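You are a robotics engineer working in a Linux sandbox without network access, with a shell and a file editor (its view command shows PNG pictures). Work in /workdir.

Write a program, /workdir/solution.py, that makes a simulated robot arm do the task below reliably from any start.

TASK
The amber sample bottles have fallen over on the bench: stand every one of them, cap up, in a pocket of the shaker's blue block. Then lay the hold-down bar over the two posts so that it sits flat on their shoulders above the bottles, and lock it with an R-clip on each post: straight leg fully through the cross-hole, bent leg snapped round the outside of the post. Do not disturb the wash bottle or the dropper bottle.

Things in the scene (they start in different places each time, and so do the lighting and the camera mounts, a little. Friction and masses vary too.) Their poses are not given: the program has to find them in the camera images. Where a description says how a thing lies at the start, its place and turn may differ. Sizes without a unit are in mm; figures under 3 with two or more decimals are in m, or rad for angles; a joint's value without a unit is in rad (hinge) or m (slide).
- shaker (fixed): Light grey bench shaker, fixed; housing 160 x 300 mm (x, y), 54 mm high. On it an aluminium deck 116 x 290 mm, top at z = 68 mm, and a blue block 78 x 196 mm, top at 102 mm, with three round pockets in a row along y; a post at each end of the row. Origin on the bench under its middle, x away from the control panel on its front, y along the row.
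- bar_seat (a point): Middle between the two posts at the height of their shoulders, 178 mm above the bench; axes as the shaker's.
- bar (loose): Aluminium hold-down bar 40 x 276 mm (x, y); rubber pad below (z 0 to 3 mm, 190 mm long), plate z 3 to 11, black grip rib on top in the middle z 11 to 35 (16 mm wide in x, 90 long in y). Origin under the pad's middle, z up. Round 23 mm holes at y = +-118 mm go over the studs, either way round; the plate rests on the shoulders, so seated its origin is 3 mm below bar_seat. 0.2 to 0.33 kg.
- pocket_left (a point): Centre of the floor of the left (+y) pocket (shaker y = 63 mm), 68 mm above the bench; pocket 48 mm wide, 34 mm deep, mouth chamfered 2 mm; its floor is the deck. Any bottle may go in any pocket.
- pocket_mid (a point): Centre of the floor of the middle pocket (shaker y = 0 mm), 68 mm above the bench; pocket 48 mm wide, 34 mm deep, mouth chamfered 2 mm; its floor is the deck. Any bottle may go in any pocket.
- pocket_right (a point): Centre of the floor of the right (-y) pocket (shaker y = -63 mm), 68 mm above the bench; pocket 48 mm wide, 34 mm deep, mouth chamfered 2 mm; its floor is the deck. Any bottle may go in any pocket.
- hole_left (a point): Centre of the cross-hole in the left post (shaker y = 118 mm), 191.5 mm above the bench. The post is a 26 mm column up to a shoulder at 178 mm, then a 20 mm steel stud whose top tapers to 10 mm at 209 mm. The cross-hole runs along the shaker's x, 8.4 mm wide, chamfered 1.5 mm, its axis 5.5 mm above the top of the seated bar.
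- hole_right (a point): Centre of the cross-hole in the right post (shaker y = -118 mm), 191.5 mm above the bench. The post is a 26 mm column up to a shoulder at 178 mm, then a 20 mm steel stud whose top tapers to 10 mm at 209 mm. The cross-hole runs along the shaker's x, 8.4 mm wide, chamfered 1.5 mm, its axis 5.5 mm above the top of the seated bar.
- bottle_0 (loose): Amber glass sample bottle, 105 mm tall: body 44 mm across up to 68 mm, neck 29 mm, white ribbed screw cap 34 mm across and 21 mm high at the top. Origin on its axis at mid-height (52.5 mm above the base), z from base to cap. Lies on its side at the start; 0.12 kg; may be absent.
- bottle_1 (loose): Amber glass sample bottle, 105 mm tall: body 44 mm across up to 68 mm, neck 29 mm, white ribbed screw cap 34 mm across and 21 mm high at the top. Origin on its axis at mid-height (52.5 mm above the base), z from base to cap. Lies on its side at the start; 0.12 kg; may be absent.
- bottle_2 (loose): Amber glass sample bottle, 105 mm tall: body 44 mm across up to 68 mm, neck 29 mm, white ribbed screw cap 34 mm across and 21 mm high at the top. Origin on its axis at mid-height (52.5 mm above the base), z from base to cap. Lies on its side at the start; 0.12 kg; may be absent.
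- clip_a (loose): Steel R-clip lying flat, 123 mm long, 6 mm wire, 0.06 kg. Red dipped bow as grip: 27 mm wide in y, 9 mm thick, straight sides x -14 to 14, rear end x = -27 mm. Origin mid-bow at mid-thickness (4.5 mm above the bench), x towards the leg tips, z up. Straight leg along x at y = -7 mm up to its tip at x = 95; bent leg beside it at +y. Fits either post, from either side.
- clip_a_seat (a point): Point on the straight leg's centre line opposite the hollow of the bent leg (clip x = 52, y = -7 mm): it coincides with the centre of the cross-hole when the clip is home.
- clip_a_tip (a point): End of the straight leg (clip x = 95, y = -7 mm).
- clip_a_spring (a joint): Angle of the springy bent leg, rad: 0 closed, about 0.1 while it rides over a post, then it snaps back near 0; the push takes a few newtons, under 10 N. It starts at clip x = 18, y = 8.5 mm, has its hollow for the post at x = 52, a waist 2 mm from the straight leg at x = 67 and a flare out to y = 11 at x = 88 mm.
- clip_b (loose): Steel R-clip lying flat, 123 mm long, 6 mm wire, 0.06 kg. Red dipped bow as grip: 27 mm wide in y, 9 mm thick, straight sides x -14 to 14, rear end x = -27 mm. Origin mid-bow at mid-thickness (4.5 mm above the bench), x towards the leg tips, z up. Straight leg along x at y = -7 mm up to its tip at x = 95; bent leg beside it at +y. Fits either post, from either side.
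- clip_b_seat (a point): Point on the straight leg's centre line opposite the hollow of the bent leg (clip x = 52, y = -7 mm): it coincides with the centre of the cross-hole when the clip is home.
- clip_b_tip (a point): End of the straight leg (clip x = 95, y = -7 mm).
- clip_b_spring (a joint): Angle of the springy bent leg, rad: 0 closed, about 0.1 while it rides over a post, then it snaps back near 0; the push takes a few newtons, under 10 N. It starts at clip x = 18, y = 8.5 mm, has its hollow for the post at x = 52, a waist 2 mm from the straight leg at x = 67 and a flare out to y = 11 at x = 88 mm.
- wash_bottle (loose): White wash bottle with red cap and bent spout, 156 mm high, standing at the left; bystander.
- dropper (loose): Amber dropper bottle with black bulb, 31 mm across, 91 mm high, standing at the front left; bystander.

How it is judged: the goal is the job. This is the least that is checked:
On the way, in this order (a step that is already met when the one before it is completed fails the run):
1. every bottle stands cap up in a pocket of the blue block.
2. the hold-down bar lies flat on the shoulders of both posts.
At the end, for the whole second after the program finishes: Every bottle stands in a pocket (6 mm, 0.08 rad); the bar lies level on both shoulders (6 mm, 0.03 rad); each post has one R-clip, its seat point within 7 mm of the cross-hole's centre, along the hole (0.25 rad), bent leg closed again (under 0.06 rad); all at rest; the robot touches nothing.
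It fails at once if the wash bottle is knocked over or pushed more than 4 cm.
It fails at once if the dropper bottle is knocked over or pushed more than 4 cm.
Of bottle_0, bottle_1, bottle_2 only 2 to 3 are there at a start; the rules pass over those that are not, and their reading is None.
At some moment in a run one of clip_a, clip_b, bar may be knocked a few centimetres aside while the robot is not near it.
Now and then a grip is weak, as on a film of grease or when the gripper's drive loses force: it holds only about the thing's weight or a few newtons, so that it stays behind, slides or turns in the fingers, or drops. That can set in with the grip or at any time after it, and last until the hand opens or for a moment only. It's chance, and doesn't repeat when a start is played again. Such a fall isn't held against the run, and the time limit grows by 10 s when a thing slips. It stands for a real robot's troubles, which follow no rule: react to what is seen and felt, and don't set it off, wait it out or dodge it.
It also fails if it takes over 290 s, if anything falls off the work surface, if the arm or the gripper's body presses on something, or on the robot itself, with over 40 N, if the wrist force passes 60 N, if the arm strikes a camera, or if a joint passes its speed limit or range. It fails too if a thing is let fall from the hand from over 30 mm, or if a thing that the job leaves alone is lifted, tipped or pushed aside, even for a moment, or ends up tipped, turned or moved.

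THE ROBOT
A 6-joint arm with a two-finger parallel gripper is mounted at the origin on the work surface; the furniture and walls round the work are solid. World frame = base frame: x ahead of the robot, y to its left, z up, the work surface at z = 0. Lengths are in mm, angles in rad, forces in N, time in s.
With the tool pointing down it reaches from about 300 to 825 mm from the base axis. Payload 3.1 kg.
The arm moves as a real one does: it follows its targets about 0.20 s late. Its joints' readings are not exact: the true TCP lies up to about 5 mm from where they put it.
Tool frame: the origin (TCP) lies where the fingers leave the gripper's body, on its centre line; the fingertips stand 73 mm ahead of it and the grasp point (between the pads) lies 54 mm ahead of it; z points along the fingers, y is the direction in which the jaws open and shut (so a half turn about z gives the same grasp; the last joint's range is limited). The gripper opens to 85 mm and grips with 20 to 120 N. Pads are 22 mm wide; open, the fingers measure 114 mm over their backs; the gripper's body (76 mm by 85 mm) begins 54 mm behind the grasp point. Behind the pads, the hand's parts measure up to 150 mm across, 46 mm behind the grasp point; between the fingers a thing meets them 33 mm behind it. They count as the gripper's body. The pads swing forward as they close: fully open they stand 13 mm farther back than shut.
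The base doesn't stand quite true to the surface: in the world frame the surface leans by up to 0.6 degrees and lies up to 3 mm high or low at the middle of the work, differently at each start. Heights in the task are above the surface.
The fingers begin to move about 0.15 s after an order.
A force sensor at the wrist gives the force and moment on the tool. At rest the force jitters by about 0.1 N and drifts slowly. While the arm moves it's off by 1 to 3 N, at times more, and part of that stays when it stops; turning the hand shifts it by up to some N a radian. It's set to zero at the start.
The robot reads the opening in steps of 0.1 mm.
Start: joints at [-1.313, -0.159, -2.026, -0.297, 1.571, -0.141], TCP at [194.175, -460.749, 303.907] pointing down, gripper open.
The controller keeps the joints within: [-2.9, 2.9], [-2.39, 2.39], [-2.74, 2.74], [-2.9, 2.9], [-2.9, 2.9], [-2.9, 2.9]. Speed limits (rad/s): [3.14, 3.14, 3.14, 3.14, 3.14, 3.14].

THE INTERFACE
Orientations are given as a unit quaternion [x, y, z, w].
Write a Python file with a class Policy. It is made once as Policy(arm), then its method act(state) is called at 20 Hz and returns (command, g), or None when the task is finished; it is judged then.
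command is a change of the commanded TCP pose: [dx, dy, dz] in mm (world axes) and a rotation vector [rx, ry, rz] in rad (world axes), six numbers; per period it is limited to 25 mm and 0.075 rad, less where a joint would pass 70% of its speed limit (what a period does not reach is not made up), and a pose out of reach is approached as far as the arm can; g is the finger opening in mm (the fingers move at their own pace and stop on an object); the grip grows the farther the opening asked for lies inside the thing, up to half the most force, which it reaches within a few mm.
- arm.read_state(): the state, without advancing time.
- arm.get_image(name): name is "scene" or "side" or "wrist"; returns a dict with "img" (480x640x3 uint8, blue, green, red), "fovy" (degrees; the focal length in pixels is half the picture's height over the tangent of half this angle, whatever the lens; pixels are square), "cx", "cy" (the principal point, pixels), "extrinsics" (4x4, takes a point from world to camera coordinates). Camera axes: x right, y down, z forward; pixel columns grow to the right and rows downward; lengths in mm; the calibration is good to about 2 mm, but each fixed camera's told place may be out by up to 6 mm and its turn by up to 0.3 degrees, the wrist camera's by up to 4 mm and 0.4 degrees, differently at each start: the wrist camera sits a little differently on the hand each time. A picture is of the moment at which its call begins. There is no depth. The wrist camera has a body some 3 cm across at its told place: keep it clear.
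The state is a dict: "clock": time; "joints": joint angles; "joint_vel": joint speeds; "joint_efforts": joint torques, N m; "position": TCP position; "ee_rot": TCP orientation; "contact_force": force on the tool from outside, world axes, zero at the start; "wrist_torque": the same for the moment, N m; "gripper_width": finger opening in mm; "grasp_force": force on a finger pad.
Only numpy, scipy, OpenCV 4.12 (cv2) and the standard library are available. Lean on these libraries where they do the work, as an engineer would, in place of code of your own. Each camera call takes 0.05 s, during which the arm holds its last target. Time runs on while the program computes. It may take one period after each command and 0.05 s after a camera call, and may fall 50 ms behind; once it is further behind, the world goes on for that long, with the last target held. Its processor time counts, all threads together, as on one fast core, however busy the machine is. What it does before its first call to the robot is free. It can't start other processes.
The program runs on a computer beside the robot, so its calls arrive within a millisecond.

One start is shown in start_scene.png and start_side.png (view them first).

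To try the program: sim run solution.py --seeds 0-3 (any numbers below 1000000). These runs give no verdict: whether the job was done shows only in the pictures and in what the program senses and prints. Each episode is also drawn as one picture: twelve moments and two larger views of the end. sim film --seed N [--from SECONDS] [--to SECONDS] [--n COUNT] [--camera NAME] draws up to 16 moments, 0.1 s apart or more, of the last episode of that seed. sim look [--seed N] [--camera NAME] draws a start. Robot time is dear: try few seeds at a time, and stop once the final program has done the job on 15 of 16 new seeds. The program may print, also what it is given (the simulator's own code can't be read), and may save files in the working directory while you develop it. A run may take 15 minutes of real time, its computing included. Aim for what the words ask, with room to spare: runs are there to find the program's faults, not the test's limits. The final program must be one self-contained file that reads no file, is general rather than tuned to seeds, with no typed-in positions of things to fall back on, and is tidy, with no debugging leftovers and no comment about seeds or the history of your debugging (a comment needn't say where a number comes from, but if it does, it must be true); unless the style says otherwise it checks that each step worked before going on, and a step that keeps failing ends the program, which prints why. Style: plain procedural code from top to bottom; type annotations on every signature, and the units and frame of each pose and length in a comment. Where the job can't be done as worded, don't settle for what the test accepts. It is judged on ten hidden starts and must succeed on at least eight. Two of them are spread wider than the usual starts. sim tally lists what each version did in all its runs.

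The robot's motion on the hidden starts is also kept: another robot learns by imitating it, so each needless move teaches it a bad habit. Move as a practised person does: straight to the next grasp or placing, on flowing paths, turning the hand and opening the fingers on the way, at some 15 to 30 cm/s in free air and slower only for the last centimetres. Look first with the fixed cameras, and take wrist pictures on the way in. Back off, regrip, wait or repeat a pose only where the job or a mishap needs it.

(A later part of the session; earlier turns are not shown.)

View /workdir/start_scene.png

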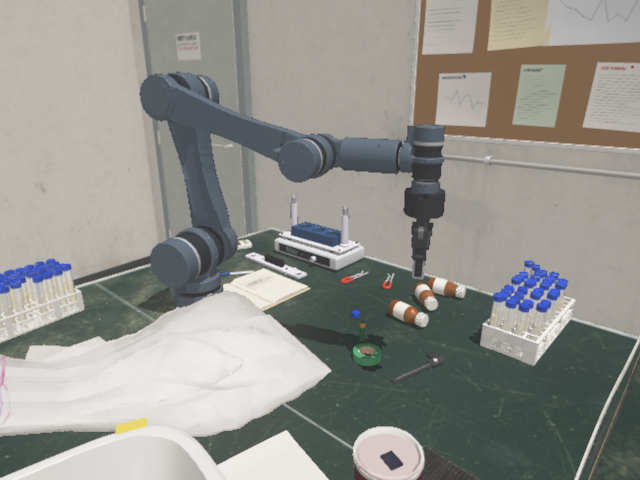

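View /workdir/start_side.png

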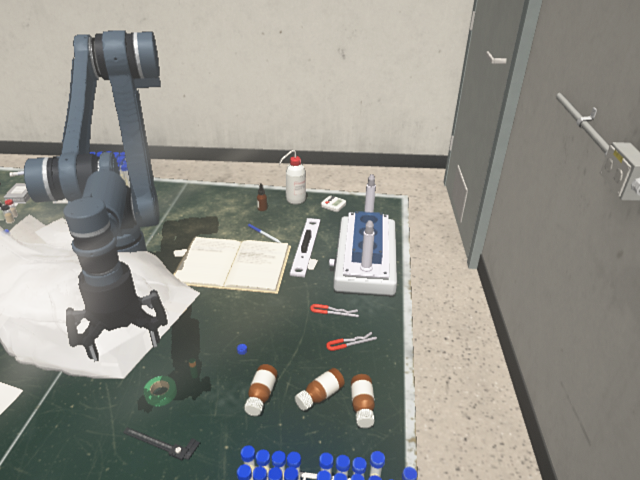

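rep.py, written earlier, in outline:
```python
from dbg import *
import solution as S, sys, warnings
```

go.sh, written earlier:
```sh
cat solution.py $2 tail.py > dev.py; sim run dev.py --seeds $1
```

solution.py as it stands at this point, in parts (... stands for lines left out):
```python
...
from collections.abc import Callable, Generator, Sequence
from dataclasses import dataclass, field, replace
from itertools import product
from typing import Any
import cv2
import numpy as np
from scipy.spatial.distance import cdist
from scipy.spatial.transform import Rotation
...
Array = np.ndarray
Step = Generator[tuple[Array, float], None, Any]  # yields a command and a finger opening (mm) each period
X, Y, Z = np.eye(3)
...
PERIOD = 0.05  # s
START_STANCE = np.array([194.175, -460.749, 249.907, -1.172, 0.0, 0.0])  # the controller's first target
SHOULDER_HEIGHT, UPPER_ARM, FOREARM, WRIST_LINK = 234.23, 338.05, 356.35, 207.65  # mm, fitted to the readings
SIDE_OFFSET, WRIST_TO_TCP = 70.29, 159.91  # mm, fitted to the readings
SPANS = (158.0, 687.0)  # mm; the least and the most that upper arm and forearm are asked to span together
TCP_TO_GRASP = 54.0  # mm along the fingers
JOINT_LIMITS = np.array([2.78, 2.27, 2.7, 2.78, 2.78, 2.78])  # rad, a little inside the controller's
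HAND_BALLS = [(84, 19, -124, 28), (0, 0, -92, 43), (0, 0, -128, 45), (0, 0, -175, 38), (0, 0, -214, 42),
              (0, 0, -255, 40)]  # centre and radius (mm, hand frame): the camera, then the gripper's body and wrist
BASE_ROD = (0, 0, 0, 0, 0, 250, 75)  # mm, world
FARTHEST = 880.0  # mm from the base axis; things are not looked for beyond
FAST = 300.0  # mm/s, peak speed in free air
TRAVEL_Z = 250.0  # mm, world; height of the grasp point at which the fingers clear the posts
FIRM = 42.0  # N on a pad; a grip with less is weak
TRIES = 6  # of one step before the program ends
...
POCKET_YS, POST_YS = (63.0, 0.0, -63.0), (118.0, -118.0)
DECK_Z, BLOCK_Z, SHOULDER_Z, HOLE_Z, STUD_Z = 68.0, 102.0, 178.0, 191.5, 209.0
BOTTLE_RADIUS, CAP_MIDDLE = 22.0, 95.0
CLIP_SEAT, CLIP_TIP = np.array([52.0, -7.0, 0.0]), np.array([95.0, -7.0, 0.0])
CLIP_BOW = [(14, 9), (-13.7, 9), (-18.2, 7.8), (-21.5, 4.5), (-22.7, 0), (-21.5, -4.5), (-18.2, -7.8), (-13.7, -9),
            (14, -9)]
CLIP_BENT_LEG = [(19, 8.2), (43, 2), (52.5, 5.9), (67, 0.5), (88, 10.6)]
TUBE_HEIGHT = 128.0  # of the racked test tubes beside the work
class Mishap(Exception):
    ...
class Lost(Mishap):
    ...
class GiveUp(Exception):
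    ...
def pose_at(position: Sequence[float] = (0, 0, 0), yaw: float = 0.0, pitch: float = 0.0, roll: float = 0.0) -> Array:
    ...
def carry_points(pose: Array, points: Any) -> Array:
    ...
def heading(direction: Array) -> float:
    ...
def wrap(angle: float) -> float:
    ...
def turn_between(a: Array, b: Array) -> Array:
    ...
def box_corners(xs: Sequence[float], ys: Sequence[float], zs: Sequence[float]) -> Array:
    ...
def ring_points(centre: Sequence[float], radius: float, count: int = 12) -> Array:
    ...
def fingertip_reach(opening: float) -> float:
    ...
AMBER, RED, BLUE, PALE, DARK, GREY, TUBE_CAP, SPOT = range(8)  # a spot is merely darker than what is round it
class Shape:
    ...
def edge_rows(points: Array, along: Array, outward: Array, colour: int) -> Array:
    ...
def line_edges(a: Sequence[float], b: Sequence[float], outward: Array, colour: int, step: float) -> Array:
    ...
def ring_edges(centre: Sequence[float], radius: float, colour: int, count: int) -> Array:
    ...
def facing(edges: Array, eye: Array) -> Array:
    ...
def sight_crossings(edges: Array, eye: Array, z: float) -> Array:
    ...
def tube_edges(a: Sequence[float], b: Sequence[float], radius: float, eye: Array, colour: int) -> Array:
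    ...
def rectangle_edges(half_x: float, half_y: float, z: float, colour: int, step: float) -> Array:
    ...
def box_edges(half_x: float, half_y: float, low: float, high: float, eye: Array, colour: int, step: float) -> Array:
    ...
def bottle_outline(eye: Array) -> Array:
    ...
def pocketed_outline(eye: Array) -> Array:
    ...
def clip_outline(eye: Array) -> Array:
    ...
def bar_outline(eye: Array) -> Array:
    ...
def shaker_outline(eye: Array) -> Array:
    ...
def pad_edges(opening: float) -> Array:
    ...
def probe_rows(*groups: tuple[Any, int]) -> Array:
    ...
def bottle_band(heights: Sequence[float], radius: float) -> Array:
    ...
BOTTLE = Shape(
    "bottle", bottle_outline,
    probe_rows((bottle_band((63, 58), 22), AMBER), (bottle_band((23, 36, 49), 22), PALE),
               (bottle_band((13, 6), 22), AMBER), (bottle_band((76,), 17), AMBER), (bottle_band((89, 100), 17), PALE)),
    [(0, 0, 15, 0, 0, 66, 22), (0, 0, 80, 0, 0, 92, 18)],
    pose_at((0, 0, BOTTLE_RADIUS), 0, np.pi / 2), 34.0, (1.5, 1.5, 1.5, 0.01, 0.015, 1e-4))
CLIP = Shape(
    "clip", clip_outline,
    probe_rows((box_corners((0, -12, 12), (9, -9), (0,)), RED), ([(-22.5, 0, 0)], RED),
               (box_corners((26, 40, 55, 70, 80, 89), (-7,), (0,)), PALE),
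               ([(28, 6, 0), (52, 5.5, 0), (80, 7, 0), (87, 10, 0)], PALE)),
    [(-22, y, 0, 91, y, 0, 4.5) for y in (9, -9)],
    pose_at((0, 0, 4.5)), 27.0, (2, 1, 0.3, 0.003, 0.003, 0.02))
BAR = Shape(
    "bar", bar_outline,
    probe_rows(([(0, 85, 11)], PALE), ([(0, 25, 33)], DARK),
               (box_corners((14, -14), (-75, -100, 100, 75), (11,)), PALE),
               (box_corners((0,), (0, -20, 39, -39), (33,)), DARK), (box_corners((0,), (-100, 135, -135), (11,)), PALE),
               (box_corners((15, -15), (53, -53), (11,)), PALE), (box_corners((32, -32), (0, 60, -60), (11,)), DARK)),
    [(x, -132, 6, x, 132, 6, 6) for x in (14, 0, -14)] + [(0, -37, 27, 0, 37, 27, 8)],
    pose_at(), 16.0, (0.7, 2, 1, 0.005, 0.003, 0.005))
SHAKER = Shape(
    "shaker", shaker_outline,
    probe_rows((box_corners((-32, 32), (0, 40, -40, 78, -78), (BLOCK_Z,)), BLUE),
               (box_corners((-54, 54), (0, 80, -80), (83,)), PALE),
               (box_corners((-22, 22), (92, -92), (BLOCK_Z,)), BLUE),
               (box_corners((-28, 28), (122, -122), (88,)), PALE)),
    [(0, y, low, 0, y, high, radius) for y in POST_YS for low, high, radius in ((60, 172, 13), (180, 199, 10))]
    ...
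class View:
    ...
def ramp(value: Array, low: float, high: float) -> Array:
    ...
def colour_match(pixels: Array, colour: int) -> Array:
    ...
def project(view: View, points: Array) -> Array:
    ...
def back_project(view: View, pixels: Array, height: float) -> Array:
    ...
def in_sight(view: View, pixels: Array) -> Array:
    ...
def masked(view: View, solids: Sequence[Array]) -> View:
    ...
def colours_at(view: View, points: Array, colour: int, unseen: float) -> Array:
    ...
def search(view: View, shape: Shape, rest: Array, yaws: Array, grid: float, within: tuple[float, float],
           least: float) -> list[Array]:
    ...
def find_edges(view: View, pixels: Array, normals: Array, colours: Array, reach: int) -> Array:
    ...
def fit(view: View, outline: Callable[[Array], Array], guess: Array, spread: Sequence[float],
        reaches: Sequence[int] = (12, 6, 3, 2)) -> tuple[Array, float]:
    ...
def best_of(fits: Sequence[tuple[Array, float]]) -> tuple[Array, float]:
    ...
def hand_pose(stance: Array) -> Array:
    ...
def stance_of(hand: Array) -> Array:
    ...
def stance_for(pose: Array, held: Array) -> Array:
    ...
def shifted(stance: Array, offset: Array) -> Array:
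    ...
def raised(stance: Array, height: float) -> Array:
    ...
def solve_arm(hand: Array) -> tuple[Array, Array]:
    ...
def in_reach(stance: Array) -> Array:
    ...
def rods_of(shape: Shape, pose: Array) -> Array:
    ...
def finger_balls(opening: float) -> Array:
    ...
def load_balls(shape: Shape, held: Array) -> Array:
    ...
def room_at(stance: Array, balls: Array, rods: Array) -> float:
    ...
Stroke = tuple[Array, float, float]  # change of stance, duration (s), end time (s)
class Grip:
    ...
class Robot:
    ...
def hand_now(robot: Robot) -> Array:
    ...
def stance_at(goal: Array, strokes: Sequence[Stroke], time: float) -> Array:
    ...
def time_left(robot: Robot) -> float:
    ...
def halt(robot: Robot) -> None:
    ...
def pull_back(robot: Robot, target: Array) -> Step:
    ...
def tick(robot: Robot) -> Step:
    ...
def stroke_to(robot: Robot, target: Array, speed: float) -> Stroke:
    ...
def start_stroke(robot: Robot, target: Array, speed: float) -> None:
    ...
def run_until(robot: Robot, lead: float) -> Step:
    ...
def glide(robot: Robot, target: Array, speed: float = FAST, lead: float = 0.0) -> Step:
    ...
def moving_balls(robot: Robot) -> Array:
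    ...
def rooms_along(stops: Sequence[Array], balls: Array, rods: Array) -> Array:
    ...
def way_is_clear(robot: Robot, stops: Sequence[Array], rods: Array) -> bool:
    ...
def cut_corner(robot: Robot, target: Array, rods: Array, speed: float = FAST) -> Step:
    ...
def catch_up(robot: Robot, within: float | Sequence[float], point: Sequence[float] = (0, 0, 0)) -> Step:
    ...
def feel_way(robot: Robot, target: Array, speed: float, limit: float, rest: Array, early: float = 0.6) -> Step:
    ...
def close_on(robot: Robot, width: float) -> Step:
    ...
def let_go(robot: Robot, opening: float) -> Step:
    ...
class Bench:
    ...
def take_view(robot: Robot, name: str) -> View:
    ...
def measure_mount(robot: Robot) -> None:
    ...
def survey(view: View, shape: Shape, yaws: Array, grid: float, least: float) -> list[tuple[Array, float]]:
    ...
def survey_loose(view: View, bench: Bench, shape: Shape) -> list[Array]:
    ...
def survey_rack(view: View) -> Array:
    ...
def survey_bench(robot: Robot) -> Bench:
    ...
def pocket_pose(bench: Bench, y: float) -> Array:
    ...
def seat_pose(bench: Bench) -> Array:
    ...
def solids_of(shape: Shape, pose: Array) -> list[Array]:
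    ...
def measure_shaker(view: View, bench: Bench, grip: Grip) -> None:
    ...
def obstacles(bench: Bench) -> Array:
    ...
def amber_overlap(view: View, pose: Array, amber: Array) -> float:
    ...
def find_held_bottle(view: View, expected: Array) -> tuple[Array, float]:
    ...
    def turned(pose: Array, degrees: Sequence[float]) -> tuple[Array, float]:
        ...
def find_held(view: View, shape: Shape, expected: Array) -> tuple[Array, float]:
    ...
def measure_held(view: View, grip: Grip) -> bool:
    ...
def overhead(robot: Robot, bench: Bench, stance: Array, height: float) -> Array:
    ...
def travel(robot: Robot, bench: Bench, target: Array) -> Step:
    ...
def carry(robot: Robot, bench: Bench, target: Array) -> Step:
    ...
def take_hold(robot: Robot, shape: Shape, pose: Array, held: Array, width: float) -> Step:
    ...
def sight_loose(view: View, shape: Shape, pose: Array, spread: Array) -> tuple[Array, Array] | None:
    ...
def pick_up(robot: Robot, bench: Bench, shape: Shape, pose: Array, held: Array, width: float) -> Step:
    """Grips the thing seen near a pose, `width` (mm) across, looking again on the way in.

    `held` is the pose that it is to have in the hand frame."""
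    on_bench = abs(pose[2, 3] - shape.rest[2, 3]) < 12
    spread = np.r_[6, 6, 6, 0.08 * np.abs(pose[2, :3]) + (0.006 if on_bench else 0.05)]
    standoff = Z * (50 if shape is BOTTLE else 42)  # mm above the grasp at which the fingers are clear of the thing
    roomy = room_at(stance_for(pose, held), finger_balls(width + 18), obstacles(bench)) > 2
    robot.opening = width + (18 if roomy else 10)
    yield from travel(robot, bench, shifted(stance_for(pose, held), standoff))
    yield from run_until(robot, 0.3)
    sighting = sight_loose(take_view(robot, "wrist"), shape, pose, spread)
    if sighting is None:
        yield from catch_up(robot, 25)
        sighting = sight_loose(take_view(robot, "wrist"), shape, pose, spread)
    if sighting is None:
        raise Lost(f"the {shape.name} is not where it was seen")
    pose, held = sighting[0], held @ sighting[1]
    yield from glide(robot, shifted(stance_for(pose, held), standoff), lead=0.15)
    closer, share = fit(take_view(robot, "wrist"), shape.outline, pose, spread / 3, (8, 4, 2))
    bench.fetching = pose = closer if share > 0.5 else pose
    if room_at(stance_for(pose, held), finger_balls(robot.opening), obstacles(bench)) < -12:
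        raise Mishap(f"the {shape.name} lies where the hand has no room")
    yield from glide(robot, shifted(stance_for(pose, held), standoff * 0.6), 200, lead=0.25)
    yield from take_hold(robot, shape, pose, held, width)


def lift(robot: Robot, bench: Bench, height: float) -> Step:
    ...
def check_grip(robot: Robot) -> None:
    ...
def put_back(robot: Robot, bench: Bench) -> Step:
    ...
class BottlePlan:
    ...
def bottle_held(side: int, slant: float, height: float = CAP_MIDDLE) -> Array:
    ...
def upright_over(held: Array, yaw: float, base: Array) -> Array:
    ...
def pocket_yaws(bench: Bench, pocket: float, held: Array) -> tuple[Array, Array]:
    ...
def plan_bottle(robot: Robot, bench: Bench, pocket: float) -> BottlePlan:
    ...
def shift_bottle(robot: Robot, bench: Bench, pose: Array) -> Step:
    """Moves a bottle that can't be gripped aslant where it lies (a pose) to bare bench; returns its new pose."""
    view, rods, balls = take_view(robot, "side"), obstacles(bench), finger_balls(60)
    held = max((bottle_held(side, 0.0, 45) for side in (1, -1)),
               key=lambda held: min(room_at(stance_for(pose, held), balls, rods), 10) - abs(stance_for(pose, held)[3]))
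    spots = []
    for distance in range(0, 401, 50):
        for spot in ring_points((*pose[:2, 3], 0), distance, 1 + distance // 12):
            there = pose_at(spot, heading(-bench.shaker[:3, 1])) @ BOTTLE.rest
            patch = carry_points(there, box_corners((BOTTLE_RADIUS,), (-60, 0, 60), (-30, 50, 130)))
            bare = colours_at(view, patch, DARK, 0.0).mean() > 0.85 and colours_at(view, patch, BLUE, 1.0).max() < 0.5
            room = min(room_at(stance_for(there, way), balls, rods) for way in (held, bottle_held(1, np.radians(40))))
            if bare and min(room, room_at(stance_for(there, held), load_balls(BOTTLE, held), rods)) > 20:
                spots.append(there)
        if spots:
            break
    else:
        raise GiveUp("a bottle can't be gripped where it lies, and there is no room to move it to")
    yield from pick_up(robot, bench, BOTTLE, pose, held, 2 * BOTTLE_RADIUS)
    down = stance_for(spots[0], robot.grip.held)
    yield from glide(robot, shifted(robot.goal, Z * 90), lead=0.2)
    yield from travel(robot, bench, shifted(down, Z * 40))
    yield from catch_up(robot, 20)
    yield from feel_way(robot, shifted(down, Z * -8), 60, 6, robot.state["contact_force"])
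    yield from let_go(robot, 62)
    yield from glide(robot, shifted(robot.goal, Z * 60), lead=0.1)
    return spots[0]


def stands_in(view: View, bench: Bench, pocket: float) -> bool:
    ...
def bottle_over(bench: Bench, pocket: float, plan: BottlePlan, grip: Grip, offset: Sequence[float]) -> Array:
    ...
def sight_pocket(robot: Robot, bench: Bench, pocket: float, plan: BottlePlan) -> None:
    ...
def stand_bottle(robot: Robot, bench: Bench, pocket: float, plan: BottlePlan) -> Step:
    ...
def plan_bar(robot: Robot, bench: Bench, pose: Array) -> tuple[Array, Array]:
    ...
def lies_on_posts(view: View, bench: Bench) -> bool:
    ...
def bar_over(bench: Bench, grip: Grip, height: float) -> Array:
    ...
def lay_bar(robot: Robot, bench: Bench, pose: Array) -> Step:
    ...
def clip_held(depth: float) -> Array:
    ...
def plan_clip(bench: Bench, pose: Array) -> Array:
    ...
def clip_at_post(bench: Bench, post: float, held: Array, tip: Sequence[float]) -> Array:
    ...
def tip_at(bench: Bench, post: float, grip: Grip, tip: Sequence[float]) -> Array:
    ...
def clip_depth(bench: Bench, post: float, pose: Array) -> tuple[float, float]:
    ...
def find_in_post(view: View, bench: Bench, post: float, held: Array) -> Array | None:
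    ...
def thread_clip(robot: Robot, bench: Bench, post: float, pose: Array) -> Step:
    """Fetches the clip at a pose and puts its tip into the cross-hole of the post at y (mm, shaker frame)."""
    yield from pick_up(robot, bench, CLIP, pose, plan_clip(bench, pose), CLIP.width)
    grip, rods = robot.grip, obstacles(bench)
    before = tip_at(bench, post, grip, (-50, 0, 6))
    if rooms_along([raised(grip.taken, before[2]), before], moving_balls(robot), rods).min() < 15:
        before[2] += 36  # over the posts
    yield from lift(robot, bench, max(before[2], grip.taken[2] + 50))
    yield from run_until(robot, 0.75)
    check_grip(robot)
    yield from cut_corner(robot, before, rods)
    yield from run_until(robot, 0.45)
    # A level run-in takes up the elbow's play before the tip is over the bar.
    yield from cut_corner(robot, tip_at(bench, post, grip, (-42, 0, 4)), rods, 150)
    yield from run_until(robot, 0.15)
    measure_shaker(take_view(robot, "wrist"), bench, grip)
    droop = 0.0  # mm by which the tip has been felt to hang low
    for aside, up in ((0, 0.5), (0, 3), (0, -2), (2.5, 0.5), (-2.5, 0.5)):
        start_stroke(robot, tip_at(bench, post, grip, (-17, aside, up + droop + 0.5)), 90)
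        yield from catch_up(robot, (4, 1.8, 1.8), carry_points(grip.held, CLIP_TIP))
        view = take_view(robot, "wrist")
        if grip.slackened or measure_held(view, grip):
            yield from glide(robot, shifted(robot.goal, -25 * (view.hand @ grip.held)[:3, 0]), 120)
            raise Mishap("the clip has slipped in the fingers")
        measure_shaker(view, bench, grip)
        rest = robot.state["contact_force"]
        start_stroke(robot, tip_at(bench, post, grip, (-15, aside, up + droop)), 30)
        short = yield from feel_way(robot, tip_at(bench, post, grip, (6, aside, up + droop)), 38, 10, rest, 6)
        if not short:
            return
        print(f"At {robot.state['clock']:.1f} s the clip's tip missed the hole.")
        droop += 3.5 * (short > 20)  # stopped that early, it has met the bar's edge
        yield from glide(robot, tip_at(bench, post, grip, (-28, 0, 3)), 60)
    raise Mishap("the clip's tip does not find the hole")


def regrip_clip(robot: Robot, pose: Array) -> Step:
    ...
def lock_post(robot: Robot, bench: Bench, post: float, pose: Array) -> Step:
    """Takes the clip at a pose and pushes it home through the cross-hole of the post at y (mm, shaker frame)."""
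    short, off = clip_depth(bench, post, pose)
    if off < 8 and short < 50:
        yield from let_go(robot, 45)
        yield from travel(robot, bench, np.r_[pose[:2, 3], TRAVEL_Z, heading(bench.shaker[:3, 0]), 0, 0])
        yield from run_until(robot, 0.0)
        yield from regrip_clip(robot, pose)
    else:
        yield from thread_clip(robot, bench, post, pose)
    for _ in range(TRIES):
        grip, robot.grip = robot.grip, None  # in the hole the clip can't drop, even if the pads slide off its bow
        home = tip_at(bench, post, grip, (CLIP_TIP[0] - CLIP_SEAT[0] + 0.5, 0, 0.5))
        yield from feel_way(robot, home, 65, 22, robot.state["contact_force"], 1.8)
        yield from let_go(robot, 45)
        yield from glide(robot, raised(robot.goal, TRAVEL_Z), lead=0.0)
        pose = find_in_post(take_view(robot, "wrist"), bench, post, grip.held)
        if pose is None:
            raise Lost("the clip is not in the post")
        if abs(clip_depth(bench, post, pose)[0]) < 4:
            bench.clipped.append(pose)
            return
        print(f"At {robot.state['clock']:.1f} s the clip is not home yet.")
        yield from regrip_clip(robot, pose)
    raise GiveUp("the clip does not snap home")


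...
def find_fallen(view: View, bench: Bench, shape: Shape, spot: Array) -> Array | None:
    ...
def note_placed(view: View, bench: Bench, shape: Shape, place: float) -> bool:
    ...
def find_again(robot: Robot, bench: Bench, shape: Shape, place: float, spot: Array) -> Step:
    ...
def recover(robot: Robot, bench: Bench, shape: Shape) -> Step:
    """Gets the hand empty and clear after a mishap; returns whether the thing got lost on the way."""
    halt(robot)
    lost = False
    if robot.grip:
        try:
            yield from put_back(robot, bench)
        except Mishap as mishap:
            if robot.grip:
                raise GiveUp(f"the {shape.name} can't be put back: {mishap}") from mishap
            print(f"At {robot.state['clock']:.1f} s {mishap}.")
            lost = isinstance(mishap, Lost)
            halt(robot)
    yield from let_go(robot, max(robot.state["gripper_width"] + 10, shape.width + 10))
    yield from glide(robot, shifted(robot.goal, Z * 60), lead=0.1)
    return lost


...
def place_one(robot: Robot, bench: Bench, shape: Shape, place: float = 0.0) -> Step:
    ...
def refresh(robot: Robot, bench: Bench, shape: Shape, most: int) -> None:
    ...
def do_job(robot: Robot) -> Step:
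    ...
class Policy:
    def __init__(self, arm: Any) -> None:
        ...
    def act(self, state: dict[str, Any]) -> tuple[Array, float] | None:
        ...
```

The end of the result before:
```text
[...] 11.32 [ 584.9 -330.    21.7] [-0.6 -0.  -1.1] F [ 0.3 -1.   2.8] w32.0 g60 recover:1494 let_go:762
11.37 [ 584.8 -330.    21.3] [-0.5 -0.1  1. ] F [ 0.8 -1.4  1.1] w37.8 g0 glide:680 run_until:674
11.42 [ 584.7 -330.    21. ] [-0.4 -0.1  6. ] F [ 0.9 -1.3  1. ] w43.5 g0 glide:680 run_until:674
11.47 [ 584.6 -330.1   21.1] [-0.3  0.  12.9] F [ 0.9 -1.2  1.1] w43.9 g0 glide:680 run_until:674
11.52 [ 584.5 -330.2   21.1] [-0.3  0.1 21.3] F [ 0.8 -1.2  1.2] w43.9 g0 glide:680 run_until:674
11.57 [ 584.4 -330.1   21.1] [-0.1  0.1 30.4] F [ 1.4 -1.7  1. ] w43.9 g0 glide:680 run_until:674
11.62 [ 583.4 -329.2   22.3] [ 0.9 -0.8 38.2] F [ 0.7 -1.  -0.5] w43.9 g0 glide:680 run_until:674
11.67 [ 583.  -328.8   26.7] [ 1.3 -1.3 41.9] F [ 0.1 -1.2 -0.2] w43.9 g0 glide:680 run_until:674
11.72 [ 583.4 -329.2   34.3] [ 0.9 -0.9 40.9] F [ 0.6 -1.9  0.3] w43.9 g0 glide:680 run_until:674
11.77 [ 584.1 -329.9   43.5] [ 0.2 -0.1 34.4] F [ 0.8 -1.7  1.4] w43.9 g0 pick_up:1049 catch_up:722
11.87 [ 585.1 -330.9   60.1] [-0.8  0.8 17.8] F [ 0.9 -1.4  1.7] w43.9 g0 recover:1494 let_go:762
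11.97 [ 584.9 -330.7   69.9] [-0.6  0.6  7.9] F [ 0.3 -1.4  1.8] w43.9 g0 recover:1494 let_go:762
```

```bash
cd /workdir && python3 - <<'E'
s=open('solution.py').read()
def rep(a,b):
    global s
    assert s.count(a)==1,(s.count(a),a)
    s=s.replace(a,b)
rep('''    before = tip_at(bench, post, grip, (-50, 0, 6))''','''    before = tip_at(bench, post, grip, (-50, 0, 9))''')
rep('''    # A level run-in takes up the elbow's play before the tip is over the bar.
    yield from cut_corner(robot, tip_at(bench, post, grip, (-42, 0, 4)), rods, 150)''','''    # The tip comes in high over the bar's edge; if it then turns out low, the bar guides it into the hole.
    yield from cut_corner(robot, tip_at(bench, post, grip, (-42, 0, 8)), rods, 150)''')
rep('''((0, 0.5), (0, 3), (0, -2), (2.5, 0.5), (-2.5, 0.5)):''','''((0, 1), (0, -1.5), (2.5, -1), (-2.5, -1), (0, 3.5)):''')
rep('''(-17, aside, up + droop + 0.5)), 90)''','''(-17, aside, 5.5 + droop)), 90)''')
rep('''        start_stroke(robot, tip_at(bench, post, grip, (-15, aside, up + droop)), 30)
''','''        yield from glide(robot, tip_at(bench, post, grip, (-13.5, aside, up + droop)), 35, lead=0.16)
''')
rep("droop += 3.5 * (short > 20)","droop += 5 * (short > 20)")
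rep("(-28, 0, 3)), 60)","(-28, 0, 5 + droop)), 60)")
rep('''        home = tip_at(bench, post, grip, (CLIP_TIP[0] - CLIP_SEAT[0] + 0.5, 0, 0.5))
''','''        home = tip_at(bench, post, grip, (CLIP_TIP[0] - CLIP_SEAT[0] + 0.5, 0, 1))
''')
rep('''        yield from catch_up(robot, 25)
        sighting''','''        yield from catch_up(robot, 10)
        sighting''')
rep('''    yield from glide(robot, shifted(robot.goal, Z * 60), lead=0.1)
    return lost''','''    yield from glide(robot, shifted(robot.goal, Z * 60), lead=0.1)
    yield from catch_up(robot, 15)
    return lost''')
open('solution.py','w').write(s)
E
export OMP_NUM_THREADS=1; python3 kin.py 1.0 32 | cut -c1-300; bash go.sh 15,17-19 | grep -v -e printed -e drawn
```

```text
3 47  {'room stand_bottle/glide/run_until': [0, (25.6, [584.0, 123.0, 166.0], [160.0, -57.0])]}
9 54  {'shift': 1}
10 38  {'room lock_post/thread_clip/lift': [-3, (25.2, [545.0, -71.0, 21.0], [-4.0, 0.0])]}
24 46  {'shift': 1}
30 45  {'shift': 1}
mean time 43.71874999999965 path 6337.4647317408935
seed 15: ran (70.25 s, 0.3 s of it while the program computed)
  peaks (forces smoothed over 0.04 s; joint_speed as a share of its limit): {'wrist_N': 17.79, 'joint_speed': 0.55}
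    ID 87091
    At 4.0 s the bottle has slipped in the fingers.
    At 11.7 s the bottle caught on the pocket's mouth.
    At 12.7 s the bottle caught on the pocket's mouth.
    At 14.1 s the bottle caught on the pocket's mouth.
    At 15.3 s the bottle caught on the pocket's mouth.
    At 15.8 s the bottle does not go into the pocket.
    At 26.6 s the bottle caught on the pocket's mouth.
    At 27.6 s the bottle caught on the pocket's mouth.
    At 29.1 s the bottle caught on the pocket's mouth.
    At 30.4 s the bottle caught on the pocket's mouth.
    At 30.8 s the bottle does not go into the pocket.
    At 37.9 s the grip on the bottle is weak.
    At 44.6 s the bottle caught on the pocket's mouth.
    At 45.6 s the bottle caught on the pocket's mouth.
    At 46.6 s the bottle caught on the pocket's mouth.
    At 47.9 s the bottle caught on the pocket's mouth.
    At 48.4 s the bottle does not go into the pocket.
    At 59.1 s the bottle caught on the pocket's mouth.
    At 60.1 s the bottle caught on the pocket's mouth.
    At 61.6 s the bottle caught on the pocket's mouth.
    At 62.9 s the bottle caught on the pocket's mouth.
    At 63.4 s the bottle does not go into the pocket.
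    Stopped: 6 tries to place a bottle have failed.
seed 17: ran (42.9 s, 0.25 s of it while the program computed)
  peaks (forces smoothed over 0.04 s; joint_speed as a share of its limit): {'wrist_N': 12.41, 'joint_speed': 0.6}
    ID 0fe62
    Done: 2 bottles stand in the block and the bar is locked on both posts.
seed 18: ran (45.77 s, 0.17 s of it while the program computed)
  peaks (forces smoothed over 0.04 s; joint_speed as a share of its limit): {'wrist_N': 18.7, 'joint_speed': 0.61}
    ID 46122
    At 17.6 s the bottle caught on the pocket's mouth.
    Done: 2 bottles stand in the block and the bar is locked on both posts.
seed 19: ran (45.49 s, 0.39 s of it while the program computed)
  peaks (forces smoothed over 0.04 s; joint_speed as a share of its limit): {'wrist_N': 7.44, 'joint_speed': 0.6}
    ID aea4d
    At 13.3 s the grip on the bottle is weak.
    Done: 2 bottles stand in the block and the bar is locked on both posts.
4 run
```

```bash
cd /workdir && python3 rep.py 87091 fi 0 16 | cut -c1-170 | awk '!/find_held_bottle\/find/ || NR<12'; python3 rep.py 87091 s 10.4 15.5 | cut -c1-120 | awk 'NR%2'; python3 - <<'E'
import sys,glob; sys.argv=['x','87091']
from rep import *
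for f in sorted(glob.glob('d/r*.pkl')):
    L=pickle.load(open(f,'rb'))
    print(f,[(show(np.linalg.inv(f[4])@L['views'][0][5])[:3].round(1).tolist(),round(f[5],2)) for f in L['fits'] if 'mount' in f[2] and f[5]>.5], 'told',show(np.linalg.inv(L['views'][2][6])@L['views'][2][5]).round(1))
E
```

View /workdir/a.png

```text
2.15 v2 bottle sight_loose/pick_up/stand_bott q=0.58 [ 600.9 -237.9   19.6 -101.    90.    -0.2] d [ 2.4  3.  -3.2 -0.  -0.   0.1]
2.35 v3 bottle pick_up/stand_bottle/place_one q=0.50 [ 601.3 -236.8   17.2 -101.    90.    -0.3] d [ 2.4  0.2 -1.2 -0.  -0.  -0.1]
4.00 v4 bottle find_held_bottle/find_held_bot q=0.18 [ -70.7    1.3   69.8    0.1  -50.6 -179.8] d [ 1.1 -0.9  0.3  0.   0.6  0.2]
4.00 v4 bottle OVERLAP held q=0.66 [ -64.     1.3   77.1    0.1  -44.6 -179.8] d [11.  -0.9  0.7 -0.  -5.4  0.2]
6.40 v5 bottle sight_loose/pick_up/stand_bott q=0.66 [ 601.8 -233.7   16.9   81.2   89.8 -177.9] d [ 2.6  1.4 -9.1 -0.   0.2 -1.5]
6.50 v6 bottle pick_up/stand_bottle/place_one q=0.76 [ 602.  -232.3   15.8   81.    89.8 -178.2] d [ 1.1 -0.1 -1.4  0.   0.  -0. ]
8.15 v7 bottle find_held_bottle/find_held_bot q=0.60 [-71.5   0.   70.2   0.1 -50.2 179.9] d [ 0.9  0.3 -0.3 -0.   0.2 -0. ]
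8.15 v7 bottle OVERLAP held q=0.80 [-71.5   0.   70.2   0.1 -50.2 179.9] d [ 0.9  0.3 -0.3 -0.   0.2 -0. ]
10.10 v8 bottle find_held_bottle/find_held_bot q=0.57 [-71.2   0.2  69.9   0.1 -50.3 179.8] d [-0.1 -0.2  0.4  0.   0.1 -0.1]
10.10 v8 bottle OVERLAP held q=0.90 [-71.2   0.2  69.9   0.1 -50.3 179.8] d [-0.1 -0.2  0.4  0.   0.1 -0.1]
10.10 v8 shaker measure_shaker/sight_pocket/st q=0.67 [607.8 162.4  -4.7  -6.   -0.    0. ] d [-2.8  8.1 -4.7  0.2 -0.   0. ]
10.75 v9 bottle OVERLAP held q=0.87 [-71.7   0.3  70.4   0.1 -50.2 179.8] d [ 0.  -0.1 -0.7  0.  -0.1 -0. ]
10.75 v9 shaker measure_shaker/sight_pocket/st q=0.47 [608.8 162.   -4.7  -6.   -0.    0. ] d [ 1.  -0.3  0.  -0.   0.   0. ]
12.05 v10 bottle OVERLAP held q=0.88 [-72.2   0.2  70.9   0.1 -50.2 179.7] d [ 0.1  0.1 -0.7  0.   0.1 -0. ]
12.05 v10 shaker measure_shaker/sight_pocket/st q=0.35 [608.8 162.3  -4.7  -6.   -0.    0. ] d [ 1. -0.  0. -0.  0.  0.]
13.05 v11 bottle OVERLAP held q=0.89 [-72.4   0.2  71.    0.1 -50.3 179.7] d [-0.1  0.  -0.2 -0.   0.1  0. ]
13.05 v11 shaker measure_shaker/sight_pocket/st q=0.43 [608.9 162.3  -4.7  -6.   -0.    0. ] d [ 1.1 -0.   0.  -0.   0.   0. ]
14.45 v12 bottle OVERLAP held q=0.89 [-72.6   0.2  71.2   0.1 -50.4 179.7] d [-0.  -0.  -0.3 -0.   0.  -0. ]
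14.45 v12 shaker measure_shaker/sight_pocket/st q=0.44 [608.8 162.3  -4.7  -6.   -0.    0. ] d [ 1. -0.  0. -0.  0.  0.]
10.40 [508.3  67.  223.5] [31.  20.5 -0.7] F [-3.6 -0.2 -3.2] w32.0 g60 stand_bottle:1224 run_until:674
10.50 [518.1  76.8 224.2] [42.2 15.9 -3.8] F [-2.4 -0.3 -1.6] w32.0 g60 stand_bottle:1224 run_until:674
10.60 [533.8  84.8 223.4] [44.9 12.3 -5.1] F [-2.4  0.2 -1.5] w32.0 g60 stand_bottle:1224 run_until:674
10.70 [552.   91.7 223.8] [38.6  8.3 -6.8] F [-1.3 -0.3 -1.3] w32.0 g60 stand_bottle:1224 run_until:674
10.85 [575.9  98.7 221. ] [17.1  1.9 -9.6] F [-0.8  0.2 -2.1] w32.0 g60 stand_bottle:1230 catch_up:722
10.95 [584.8 100.9 219.4] [  8.3  -0.2 -14.6] F [-1.2 -0.1 -1.6] w32.0 g60 stand_bottle:1230 catch_up:722
11.05 [589.5 101.3 213. ] [ 3.5 -0.6 -8.6] F [-1.4  0.5 -2.3] w32.0 g60 stand_bottle:1230 catch_up:722
11.15 [591.5 101.2 207.3] [ 1.6 -0.6 -3.3] F [-1.7  0.  -2. ] w32.0 g60 stand_bottle:1232 feel_way:743
11.25 [592.4 101.1 205.3] [ 0.7 -0.4 -4.4] F [-1.6 -0.  -1.9] w32.0 g60 stand_bottle:1232 feel_way:743
11.35 [592.8 101.  204. ] [ 0.3 -0.3 -8.5] F [-1.7 -0.3 -1.9] w32.0 g60 stand_bottle:1232 feel_way:743
11.45 [593.  100.9 201.3] [  0.1  -0.2 -12.6] F [-1.6 -0.5 -1.7] w32.0 g60 stand_bottle:1232 feel_way:743
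11.55 [593.2 100.6 197.1] [ -0.1   0.  -15.9] F [-2.7 -0.6  3.9] w32.0 g60 stand_bottle:1232 feel_way:743
11.65 [594.2 100.2 196.8] [-1.1  0.4  1.8] F [-3.3 -0.3 11.9] w32.0 g61 glide:680 run_until:674
11.75 [594.1 100.2 196.8] [-1.1  0.5 10.2] F [-3.8 -0.3 10.2] w32.0 g61 glide:680 run_until:674
11.85 [594.9 100.8 197.2] [-1.8 -0.1 15.2] F [-1.1 -1.  -3. ] w32.0 g60 glide:680 run_until:674
11.95 [594.5 100.9 202.9] [-1.5 -0.2  9.6] F [-2.  -0.1 -1.9] w32.0 g60 stand_bottle:1236 catch_up:722
12.05 [594.1 100.8 208.3] [-1.  -0.2  2.2] F [-1.8 -0.3 -1.8] w32.0 g60 stand_bottle:1232 feel_way:743
12.20 [593.5 100.8 211.3] [-0.7 -0.3 -9.4] F [-1.6 -0.4 -1.7] w32.0 g60 stand_bottle:1232 feel_way:743
12.30 [593.5 100.8 210.8] [ -0.6  -0.3 -14.6] F [-1.   0.1 -0.4] w32.0 g60 stand_bottle:1232 feel_way:743
12.40 [592.6 100.7 205.4] [  0.2  -0.2 -16.1] F [-1.4 -0.4 -1.3] w32.0 g60 stand_bottle:1232 feel_way:743
12.50 [591.5 100.6 197.8] [  1.3  -0.1 -15.9] F [-2.2 -0.4 -2.4] w32.0 g60 stand_bottle:1232 feel_way:743
12.60 [592.7 100.  196.9] [0.1 0.5 0. ] F [-3.7 -0.4 11.4] w32.0 g61 pull_back:623 run_until:674
12.70 [593.1  99.6 196.7] [-0.3  0.9  5.8] F [-5.  -0.3 16. ] w32.0 g61 glide:680 run_until:674
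12.80 [594.   99.9 196.9] [-1.2  0.6 14.3] F [-3.4  0.  10. ] w32.0 g61 glide:680 run_until:674
12.90 [593.6 100.8 198.5] [-0.7 -0.3 14.6] F [-1.6 -1.2 -3.6] w32.0 g60 glide:680 run_until:674
13.00 [593.4 100.8 205.7] [-0.6 -0.3  7.4] F [-1.2 -0.3 -1.8] w32.0 g60 stand_bottle:1236 catch_up:722
13.15 [593.  100.7 211. ] [ 1.4 -0.4 -2.3] F [-1.6 -0.2 -1.9] w32.0 g60 stand_bottle:1230 catch_up:722
13.25 [593.  100.7 211.5] [ 2.7 -0.5 -6.2] F [-1.5 -0.6 -2.4] w32.0 g60 stand_bottle:1230 catch_up:722
13.35 [592.8 100.7 208.9] [ 2.9 -0.5 -3.6] F [-2.1 -1.  -2.2] w32.0 g60 stand_bottle:1230 catch_up:722
13.45 [593.6 100.8 206.8] [ 2.1 -0.6 -1.4] F [-1.7 -0.3 -1.9] w32.0 g60 stand_bottle:1230 catch_up:722
13.55 [594.5 100.9 206. ] [ 1.2 -0.7 -2.3] F [-1.8 -0.3 -2.4] w32.0 g60 stand_bottle:1232 feel_way:743
13.65 [595.  100.9 205.4] [ 0.7 -0.8 -6.1] F [-1.7 -0.2 -2. ] w32.0 g60 stand_bottle:1232 feel_way:743
13.75 [595.3 101.  203.7] [  0.4  -0.8 -10.7] F [-1.7 -0.3 -2. ] w32.0 g60 stand_bottle:1232 feel_way:743
13.85 [595.4 101.  200.1] [  0.3  -0.8 -14.2] F [-1.6 -0.2 -2. ] w32.0 g60 stand_bottle:1232 feel_way:743
13.95 [596.1 100.5 197. ] [ -0.3  -0.3 -18.6] F [-3.3 -0.5  6.9] w32.0 g60 stand_bottle:1232 feel_way:743
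14.05 [596.6 100.1 196.8] [-0.9  0.1  1.7] F [-4.  -0.4 11.6] w32.0 g61 glide:680 run_until:674
14.15 [596.8 100.  196.8] [-1.1  0.2 10.4] F [-4.7 -0.   9.2] w32.0 g60 glide:680 run_until:674
14.25 [597.7 100.5 197.2] [-2.  -0.3 16.1] F [-1.3 -0.6 -2.1] w32.0 g60 glide:680 run_until:674
14.35 [597.2 100.6 202.7] [-1.4 -0.4 10.6] F [-0.9 -0.1 -1.9] w32.0 g60 stand_bottle:1236 catch_up:722
14.45 [596.7 100.5 208.7] [-1.9 -0.2  3.4] F [-1.5  0.1 -1.7] w32.0 g60 stand_bottle:1230 catch_up:722
14.60 [596.  100.5 212. ] [-5.4  0.3 -5.3] F [-1.5 -0.2 -2.1] w32.0 g60 stand_bottle:1230 catch_up:722
14.70 [594.6 100.3 210.4] [-4.9  0.5 -4.8] F [-1.1 -0.1 -3.3] w32.0 g60 stand_bottle:1230 catch_up:722
14.80 [592.5 100.1 210.8] [-2.8  0.7 -5.2] F [-1.6 -0.2 -1.5] w32.0 g60 stand_bottle:1230 catch_up:722
14.90 [591.1  99.9 208.9] [-1.4  0.9 -4.9] F [-1.7 -0.2 -2.1] w32.0 g60 stand_bottle:1232 feel_way:743
15.00 [590.4  99.9 207.3] [-0.8  1.  -7.7] F [-1.3 -0.2 -2. ] w32.0 g60 stand_bottle:1232 feel_way:743
15.10 [590.1  99.8 204.8] [ -0.4   1.  -11.4] F [-1.1 -0.4 -1.6] w32.0 g60 stand_bottle:1232 feel_way:743
15.20 [589.4  99.5 199.9] [  0.3   1.3 -13.8] F [-1.1 -0.3 -2.2] w32.0 g60 stand_bottle:1232 feel_way:743
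15.30 [589.2  99.  196.9] [0.5 1.8 0. ] F [-2.6 -0.9 11.3] w32.0 g61 pull_back:623 run_until:674
15.40 [589.1  98.8 196.8] [0.6 2.  5.7] F [-3.7 -0.3 11.1] w32.0 g61 glide:680 run_until:674
15.50 [589.7  99.  196.9] [-0.   1.8 14.6] F [-3.9 -0.5 11. ] w32.0 g61 glide:680 run_until:674
d/r09742.pkl [([85.3, 18.2, -123.6], 0.89), ([85.3, 18.2, -123.6], 0.9), ([85.3, 18.2, -123.5], 0.91)] told [  85.3   18.2 -123.5   90.2    0.2  -18.9]
d/r0fe62.pkl [([80.7, 20.0, -122.0], 1.0), ([80.7, 20.0, -122.0], 1.0)] told [  80.7   20.  -122.    89.8   -0.   -18.9]
d/r1c637.pkl [([84.9, 22.1, -123.8], 0.9), ([84.8, 22.1, -123.7], 0.97)] told [  84.8   22.1 -123.7   90.1    0.1  -18.9]
d/r3124c.pkl [([85.0, 18.5, -124.1], 0.83), ([85.0, 18.5, -124.1], 0.83), ([85.0, 18.5, -124.0], 0.83), ([85.0, 18.5, -124.0], 0.86)] told [  85.    18.5 -124.    90.     0.   -18.9]
d/r36ac0.pkl [([80.2, 18.4, -125.4], 0.9), ([80.2, 18.3, -125.4], 0.89)] told [  80.2   18.4 -125.4   89.8   -0.   -18.8]
d/r3801b.pkl [([82.6, 19.4, -127.1], 0.97), ([82.4, 19.2, -126.7], 0.86), ([82.4, 19.2, -126.7], 0.84)] told [  82.6   19.4 -127.1   90.1    0.1  -18.9]
d/r3d173.pkl [([82.9, 19.3, -123.1], 0.9), ([82.9, 19.3, -123.1], 0.91), ([82.9, 19.3, -123.0], 0.91), ([82.9, 19.3, -123.0], 0.94)] told [  82.9   19.3 -123.    90.1    0.1  -18.9]
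d/r46122.pkl [([85.4, 18.9, -122.0], 0.9), ([85.4, 18.9, -122.0], 0.97), ([85.3, 18.8, -121.9], 1.0)] told [  85.3   18.8 -121.9   89.9   -0.   -18.9]
d/r62973.pkl [([83.4, 20.5, -123.8], 0.99), ([83.4, 20.4, -123.7], 0.99), ([83.3, 20.4, -123.6], 0.99), ([83.3, 20.4, -123.6], 0.99)] told [  83.4   20.5 -123.8   90.     0.1  -18.9]
d/r788fa.pkl [([85.3, 20.2, -122.0], 0.81), ([85.3, 20.2, -122.0], 0.84), ([85.3, 20.2, -122.0], 0.83)] told [  85.3   20.2 -122.    89.9   -0.   -18.9]
d/r87091.pkl [([85.7, 21.7, -127.1], 0.53), ([82.4, 23.0, -121.5], 0.89)] told [  82.4   23.  -121.5   90.     0.   -18.9]
d/raea4d.pkl [([84.3, 21.5, -124.4], 0.87), ([84.3, 21.5, -124.4], 0.89), ([84.2, 21.5, -124.3], 0.96), ([84.1, 21.4, -124.1], 0.99)] told [  84.1   21.4 -124.1   89.8   -0.1  -18.8]
d/rca5e9.pkl [([86.1, 21.0, -126.3], 0.54), ([83.0, 18.0, -121.2], 0.94), ([83.0, 18.0, -121.2], 0.97), ([83.0, 18.0, -121.2], 0.96)] told [  83.    18.  -121.2   90.1    0.1  -18.9]
d/rf8180.pkl [([86.3, 18.8, -124.8], 0.99), ([86.3, 18.8, -124.8], 0.99), ([86.2, 18.8, -124.7], 0.99)] told [  86.3   18.8 -124.8   89.8   -0.1  -18.9]
```

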